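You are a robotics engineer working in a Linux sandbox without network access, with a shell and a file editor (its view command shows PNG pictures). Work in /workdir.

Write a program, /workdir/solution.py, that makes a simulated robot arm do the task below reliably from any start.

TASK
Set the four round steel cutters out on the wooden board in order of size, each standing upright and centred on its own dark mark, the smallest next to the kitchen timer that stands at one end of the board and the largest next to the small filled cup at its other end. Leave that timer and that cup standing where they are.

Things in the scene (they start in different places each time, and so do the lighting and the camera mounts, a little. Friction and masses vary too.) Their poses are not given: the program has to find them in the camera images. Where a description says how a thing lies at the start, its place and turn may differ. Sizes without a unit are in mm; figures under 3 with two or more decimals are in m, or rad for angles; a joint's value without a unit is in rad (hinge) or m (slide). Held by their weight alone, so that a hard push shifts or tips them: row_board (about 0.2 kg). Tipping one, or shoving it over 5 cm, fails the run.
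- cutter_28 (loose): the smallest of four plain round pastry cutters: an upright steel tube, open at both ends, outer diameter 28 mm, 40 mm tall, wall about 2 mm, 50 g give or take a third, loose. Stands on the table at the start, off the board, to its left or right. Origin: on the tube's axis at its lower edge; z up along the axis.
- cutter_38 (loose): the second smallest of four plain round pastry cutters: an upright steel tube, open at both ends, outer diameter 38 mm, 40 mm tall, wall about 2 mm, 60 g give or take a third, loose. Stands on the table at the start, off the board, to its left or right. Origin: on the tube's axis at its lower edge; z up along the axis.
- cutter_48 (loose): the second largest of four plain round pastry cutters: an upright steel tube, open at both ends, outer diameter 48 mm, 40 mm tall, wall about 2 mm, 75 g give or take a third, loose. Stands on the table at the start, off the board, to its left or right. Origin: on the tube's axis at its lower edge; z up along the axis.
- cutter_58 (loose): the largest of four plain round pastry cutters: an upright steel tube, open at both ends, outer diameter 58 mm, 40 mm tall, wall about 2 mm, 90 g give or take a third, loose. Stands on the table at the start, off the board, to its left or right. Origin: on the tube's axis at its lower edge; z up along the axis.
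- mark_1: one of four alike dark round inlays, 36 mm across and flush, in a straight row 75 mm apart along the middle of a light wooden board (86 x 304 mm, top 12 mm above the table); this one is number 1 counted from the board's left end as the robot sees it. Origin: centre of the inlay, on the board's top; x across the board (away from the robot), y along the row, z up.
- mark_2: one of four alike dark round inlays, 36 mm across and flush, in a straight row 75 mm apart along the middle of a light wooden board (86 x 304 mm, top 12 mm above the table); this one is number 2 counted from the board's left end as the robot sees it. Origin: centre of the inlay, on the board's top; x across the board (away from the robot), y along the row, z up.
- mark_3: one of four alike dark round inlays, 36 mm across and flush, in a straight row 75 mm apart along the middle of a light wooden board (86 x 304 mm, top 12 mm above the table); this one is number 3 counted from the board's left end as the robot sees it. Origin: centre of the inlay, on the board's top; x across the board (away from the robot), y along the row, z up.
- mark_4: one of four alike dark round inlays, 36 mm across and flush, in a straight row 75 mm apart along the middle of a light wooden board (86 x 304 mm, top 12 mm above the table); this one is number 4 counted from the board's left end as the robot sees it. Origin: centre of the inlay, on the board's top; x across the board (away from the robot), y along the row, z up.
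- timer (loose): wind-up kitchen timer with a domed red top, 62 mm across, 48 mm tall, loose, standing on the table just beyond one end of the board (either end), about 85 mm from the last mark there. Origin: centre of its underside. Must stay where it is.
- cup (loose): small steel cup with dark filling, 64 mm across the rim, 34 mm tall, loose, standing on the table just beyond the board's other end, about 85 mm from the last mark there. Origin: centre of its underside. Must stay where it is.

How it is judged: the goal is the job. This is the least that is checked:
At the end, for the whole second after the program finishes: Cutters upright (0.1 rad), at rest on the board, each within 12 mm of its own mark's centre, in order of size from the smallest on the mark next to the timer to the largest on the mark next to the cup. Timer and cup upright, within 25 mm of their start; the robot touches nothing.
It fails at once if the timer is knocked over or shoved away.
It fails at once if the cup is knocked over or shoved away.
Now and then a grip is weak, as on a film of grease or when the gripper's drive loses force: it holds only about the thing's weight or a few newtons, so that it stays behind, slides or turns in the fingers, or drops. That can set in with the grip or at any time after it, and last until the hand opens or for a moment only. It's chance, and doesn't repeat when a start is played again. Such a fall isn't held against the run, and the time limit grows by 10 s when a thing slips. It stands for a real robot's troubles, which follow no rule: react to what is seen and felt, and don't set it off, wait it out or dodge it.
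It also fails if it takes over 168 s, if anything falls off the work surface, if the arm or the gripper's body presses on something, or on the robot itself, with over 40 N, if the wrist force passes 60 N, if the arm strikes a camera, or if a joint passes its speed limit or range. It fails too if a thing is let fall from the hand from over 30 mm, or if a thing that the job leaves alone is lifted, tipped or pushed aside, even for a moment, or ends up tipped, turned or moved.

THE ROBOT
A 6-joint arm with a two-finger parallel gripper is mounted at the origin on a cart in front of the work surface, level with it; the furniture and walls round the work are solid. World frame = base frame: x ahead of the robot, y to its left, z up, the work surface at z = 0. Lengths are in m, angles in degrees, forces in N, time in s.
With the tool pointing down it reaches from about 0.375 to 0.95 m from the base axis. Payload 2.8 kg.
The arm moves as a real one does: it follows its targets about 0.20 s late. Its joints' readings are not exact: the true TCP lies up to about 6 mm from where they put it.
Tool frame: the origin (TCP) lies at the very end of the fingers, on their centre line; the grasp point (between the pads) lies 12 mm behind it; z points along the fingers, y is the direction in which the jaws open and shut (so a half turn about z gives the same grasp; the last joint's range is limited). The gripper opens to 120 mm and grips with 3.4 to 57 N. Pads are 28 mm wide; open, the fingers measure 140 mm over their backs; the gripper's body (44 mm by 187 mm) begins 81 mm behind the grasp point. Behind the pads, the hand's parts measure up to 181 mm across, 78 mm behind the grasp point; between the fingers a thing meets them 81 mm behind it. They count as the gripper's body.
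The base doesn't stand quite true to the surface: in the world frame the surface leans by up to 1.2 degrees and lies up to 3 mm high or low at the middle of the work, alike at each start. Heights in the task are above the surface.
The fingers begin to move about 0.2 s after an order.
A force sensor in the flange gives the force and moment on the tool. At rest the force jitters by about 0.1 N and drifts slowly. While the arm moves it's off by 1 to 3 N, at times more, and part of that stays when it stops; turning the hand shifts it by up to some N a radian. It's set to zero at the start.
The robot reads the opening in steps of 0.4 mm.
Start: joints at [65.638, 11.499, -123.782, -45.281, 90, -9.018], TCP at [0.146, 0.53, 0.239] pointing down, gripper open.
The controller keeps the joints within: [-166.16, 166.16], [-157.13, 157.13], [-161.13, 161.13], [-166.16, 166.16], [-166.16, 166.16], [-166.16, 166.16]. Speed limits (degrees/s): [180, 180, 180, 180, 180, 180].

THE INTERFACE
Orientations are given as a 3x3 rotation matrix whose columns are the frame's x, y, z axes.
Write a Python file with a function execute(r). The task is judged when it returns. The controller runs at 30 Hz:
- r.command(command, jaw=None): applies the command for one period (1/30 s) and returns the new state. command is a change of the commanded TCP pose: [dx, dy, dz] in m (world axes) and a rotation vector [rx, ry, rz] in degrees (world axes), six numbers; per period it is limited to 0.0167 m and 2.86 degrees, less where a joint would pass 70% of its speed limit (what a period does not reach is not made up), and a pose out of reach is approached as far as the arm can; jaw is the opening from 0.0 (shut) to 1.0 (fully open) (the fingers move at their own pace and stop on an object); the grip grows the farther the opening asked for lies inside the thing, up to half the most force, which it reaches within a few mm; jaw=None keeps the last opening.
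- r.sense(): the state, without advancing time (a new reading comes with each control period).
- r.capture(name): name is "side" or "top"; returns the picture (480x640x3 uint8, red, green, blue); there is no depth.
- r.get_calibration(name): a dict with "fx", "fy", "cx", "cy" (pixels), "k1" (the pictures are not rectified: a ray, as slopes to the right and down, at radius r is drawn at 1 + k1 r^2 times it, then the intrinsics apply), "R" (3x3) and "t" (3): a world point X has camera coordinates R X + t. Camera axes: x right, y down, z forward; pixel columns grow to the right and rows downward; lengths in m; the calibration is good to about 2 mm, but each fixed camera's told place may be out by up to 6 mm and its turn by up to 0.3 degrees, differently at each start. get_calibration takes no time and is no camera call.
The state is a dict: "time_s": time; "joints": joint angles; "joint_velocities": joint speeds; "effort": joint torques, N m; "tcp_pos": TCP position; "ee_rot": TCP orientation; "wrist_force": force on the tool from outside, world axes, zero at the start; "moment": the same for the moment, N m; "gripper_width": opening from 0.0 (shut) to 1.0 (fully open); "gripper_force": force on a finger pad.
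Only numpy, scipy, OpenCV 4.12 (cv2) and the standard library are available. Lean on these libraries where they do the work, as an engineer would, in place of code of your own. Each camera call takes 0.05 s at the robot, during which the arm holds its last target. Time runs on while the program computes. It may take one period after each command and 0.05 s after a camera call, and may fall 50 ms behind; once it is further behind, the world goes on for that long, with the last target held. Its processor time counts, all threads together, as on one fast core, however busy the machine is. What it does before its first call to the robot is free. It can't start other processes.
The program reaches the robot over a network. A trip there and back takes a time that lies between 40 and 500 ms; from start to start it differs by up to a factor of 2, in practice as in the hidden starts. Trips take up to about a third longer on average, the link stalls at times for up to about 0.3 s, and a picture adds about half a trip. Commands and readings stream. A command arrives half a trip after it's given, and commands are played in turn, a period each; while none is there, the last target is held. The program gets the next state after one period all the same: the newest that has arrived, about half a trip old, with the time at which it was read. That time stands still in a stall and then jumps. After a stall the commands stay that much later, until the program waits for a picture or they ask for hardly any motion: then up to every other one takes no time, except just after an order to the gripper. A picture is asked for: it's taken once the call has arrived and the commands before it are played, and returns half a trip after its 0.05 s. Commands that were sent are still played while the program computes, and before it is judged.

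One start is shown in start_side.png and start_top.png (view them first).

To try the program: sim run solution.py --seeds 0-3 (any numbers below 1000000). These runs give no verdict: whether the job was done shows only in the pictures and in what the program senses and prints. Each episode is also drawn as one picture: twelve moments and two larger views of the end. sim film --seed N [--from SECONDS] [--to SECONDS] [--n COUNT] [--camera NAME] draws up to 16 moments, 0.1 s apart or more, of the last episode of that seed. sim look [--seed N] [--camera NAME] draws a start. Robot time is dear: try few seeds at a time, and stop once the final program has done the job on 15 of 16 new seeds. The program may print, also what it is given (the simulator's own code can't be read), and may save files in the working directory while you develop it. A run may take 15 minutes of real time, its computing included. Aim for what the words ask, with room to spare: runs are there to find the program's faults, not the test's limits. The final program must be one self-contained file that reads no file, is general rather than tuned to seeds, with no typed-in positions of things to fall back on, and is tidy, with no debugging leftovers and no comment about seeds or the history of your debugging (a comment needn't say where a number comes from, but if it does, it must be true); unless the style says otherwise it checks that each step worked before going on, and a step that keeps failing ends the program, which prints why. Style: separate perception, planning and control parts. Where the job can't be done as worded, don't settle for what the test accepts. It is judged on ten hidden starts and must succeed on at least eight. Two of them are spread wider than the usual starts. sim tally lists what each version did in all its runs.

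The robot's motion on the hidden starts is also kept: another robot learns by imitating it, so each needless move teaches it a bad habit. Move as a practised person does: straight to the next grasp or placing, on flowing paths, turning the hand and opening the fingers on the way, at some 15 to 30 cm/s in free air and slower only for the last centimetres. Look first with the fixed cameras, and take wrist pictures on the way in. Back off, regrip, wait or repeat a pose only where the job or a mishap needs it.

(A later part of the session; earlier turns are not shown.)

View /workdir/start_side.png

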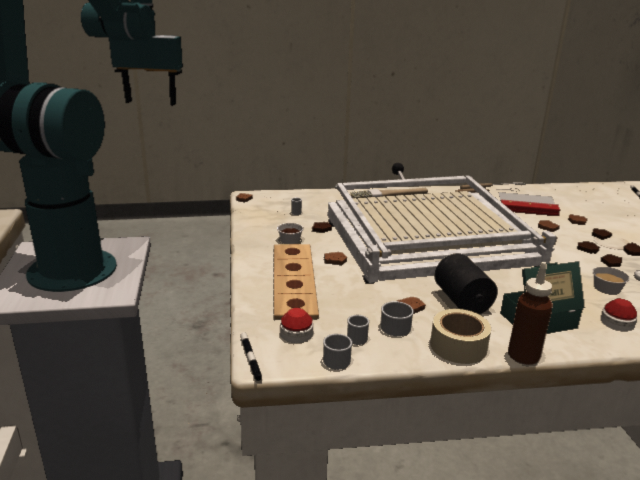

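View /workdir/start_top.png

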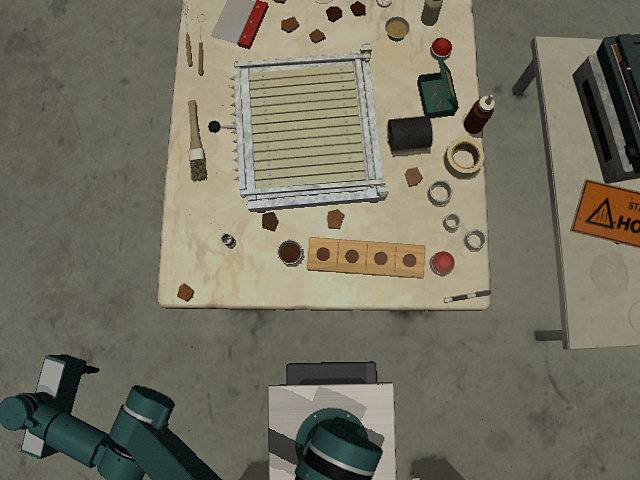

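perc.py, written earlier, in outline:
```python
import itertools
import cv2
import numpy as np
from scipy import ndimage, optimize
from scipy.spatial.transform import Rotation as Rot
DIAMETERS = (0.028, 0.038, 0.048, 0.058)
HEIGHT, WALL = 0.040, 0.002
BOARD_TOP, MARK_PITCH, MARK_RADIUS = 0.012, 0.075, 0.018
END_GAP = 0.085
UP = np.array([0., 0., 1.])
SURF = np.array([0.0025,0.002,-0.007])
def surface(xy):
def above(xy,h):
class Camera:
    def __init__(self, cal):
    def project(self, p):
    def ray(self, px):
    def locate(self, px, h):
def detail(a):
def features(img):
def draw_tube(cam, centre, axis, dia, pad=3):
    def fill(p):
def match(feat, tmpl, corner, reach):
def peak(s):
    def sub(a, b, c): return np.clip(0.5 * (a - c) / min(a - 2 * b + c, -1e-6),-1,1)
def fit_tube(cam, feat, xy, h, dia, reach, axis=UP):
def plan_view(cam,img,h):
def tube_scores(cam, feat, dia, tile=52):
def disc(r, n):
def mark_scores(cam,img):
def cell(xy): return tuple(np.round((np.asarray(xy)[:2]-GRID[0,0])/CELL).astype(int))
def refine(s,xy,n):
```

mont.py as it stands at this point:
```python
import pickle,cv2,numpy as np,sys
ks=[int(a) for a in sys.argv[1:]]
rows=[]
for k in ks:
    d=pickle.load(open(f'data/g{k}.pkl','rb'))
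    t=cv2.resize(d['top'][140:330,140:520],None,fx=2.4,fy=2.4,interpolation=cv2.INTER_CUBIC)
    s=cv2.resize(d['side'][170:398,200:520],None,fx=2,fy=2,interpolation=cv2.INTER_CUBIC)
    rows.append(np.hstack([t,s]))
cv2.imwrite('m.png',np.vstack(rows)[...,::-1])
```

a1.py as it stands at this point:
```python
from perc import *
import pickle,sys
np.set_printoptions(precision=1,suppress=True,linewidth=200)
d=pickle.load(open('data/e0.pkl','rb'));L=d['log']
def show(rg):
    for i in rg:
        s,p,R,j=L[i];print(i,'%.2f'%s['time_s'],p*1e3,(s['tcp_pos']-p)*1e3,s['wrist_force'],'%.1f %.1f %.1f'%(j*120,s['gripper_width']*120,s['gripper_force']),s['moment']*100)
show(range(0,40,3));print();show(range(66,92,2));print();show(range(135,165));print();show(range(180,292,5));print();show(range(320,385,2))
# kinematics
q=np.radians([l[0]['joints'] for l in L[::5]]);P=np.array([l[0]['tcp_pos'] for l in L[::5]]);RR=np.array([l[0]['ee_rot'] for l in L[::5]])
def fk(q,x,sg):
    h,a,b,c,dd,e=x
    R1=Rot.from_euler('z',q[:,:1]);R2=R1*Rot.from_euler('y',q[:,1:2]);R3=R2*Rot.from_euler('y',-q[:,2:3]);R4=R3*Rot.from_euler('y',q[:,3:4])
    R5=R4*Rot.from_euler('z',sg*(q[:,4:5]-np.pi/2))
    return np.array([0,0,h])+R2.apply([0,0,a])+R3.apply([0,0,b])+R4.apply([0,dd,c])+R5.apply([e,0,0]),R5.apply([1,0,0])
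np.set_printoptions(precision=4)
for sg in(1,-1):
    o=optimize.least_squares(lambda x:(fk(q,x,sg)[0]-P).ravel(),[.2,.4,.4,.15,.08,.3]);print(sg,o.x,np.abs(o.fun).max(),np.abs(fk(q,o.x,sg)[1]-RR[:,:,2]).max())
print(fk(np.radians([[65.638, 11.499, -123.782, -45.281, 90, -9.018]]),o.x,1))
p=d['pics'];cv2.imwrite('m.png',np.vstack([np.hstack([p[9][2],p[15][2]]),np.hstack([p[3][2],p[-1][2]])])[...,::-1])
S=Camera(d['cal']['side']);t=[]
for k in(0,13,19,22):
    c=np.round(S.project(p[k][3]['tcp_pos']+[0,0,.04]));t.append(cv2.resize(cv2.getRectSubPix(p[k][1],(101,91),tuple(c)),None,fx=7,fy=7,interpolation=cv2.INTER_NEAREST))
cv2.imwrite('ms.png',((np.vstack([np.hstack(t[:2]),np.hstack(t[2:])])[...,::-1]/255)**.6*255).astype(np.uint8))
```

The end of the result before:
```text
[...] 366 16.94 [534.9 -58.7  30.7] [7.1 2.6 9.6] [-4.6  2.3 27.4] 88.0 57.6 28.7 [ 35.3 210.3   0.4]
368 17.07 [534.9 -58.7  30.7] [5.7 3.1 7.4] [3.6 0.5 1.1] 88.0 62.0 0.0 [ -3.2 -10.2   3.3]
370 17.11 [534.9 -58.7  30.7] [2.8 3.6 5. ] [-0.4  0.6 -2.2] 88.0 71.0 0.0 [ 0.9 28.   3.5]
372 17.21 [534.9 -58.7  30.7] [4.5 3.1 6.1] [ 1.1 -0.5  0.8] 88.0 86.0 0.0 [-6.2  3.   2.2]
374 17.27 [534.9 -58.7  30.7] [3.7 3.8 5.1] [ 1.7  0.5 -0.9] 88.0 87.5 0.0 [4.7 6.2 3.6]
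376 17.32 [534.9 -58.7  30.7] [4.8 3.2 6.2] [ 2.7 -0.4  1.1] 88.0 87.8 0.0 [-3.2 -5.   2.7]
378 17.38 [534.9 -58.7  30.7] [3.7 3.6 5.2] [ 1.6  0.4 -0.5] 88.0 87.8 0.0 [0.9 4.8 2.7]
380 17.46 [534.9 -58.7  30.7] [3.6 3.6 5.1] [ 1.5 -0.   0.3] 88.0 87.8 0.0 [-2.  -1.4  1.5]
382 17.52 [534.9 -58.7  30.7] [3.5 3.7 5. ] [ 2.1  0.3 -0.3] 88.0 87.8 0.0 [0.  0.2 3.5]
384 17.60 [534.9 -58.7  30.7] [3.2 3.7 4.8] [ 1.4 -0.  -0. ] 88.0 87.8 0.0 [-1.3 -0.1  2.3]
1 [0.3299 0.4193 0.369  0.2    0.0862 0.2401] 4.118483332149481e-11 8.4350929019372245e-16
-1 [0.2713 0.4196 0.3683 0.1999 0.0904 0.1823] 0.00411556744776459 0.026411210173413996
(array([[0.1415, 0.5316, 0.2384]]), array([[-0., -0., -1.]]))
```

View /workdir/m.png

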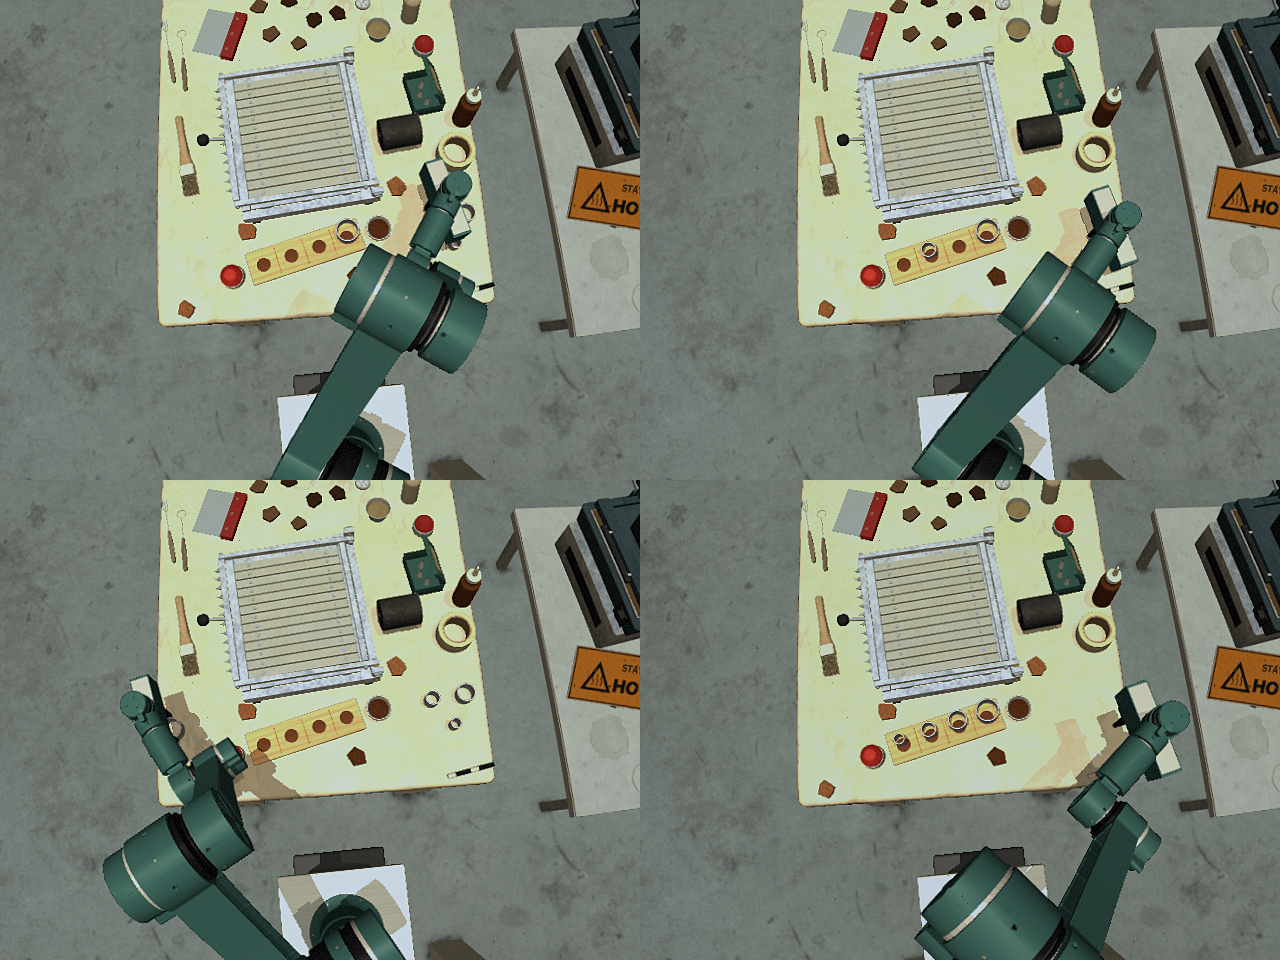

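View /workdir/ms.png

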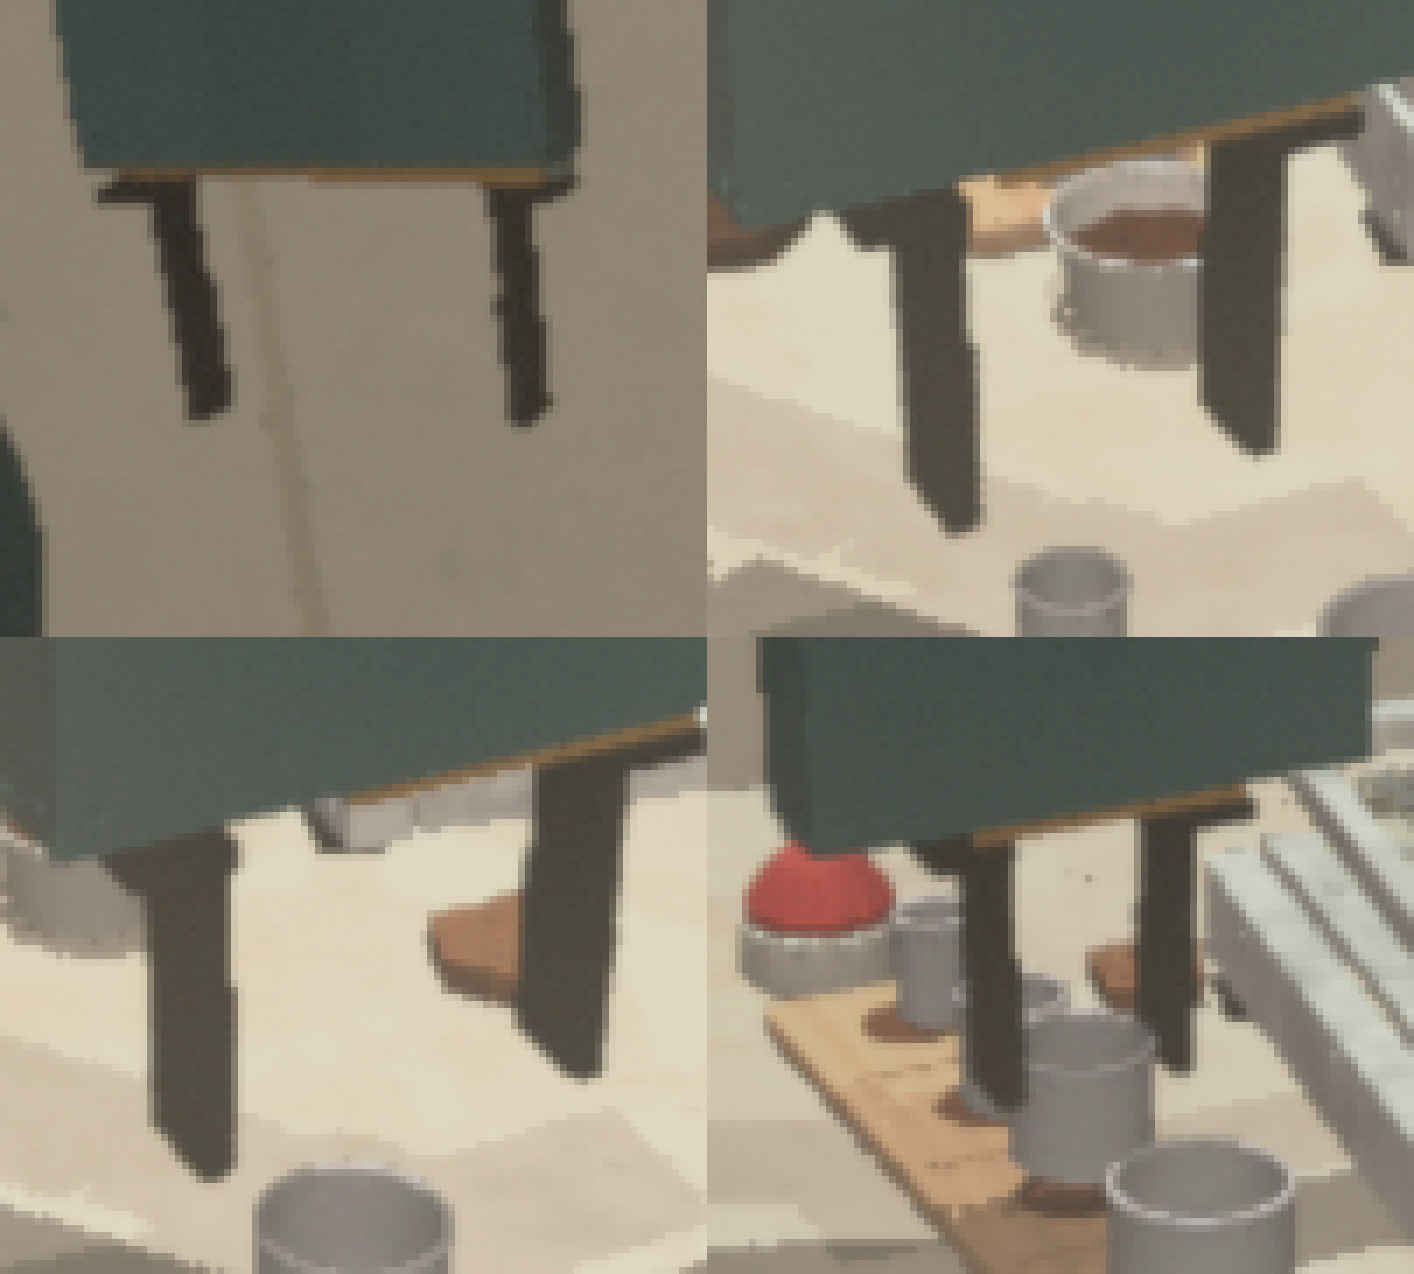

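```bash
cd /workdir; cat > a2.py <<'E'
from perc import *
import pickle
def clutter(cam,img,marks):
    v=np.log(plan_view(cam,cv2.GaussianBlur(img,(0,0),.7).astype(np.float32),0.01)+10)
    near=np.linalg.norm((GRID-marks.mean(0))/[.12,.35],axis=-1)<1
    rel=v-np.median(v[near],0)
    lum=rel.mean(2);warm=rel[...,0]-rel[...,2];red=rel[...,0]-rel[...,1]
    k=lambda n:cv2.getStructuringElement(cv2.MORPH_ELLIPSE,(n,n))
    odd=(lum<-.8)|(red>.22)|((warm<-.07)&(lum<-.25))
    g=cv2.morphologyEx(v.mean(2),cv2.MORPH_BLACKHAT,k(5))>.10
    busy=cv2.morphologyEx(cv2.morphologyEx((g|odd).astype(np.uint8),cv2.MORPH_CLOSE,k(15)),cv2.MORPH_OPEN,k(35))
    return cv2.morphologyEx(odd.astype(np.uint8),cv2.MORPH_OPEN,k(3)),busy
t=[]
for k in range(14):
    d=pickle.load(open(f'data/g{k}.pkl','rb'));T=Camera(d['top_cal']);_,m=find_marks(T,d['top'])
    a,b=clutter(T,d['top'],m);v=plan_view(T,d['top'],.01)
    v[b>0]=v[b>0]//2+np.uint8([0,0,127]);v[a>0]=v[a>0]//2+np.uint8([127,0,0]);t.append(v[::-1,::-1,::-1])
t.append(t[0]*0)
cv2.imwrite('m.png',np.vstack([np.hstack(t[i:i+3]) for i in range(0,15,3)]))
d=pickle.load(open('data/e0.pkl','rb'));S=Camera(d['cal']['side']);t=[]
for p in d['pics']:
    if p[0].startswith('over'):
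        c=np.round(S.project(p[3]['tcp_pos']));im=cv2.getRectSubPix(p[1],(71,71),tuple(c));v=np.log(im.astype(np.float32)+20)
        f=lambda a:cv2.resize(a,None,fx=5,fy=5,interpolation=0)
        g=lambda a:np.repeat(np.clip(a,0,255).astype(np.uint8)[...,None],3,2)
        t.append(np.vstack([f(im[...,::-1]),f(g((v[...,0]-v[...,2])*500+30)),f(g(features(im)*400+128))]))
cv2.imwrite('ms.png',np.hstack(t))
E
python3 a2.py
```

View /workdir/m.png

View /workdir/ms.png

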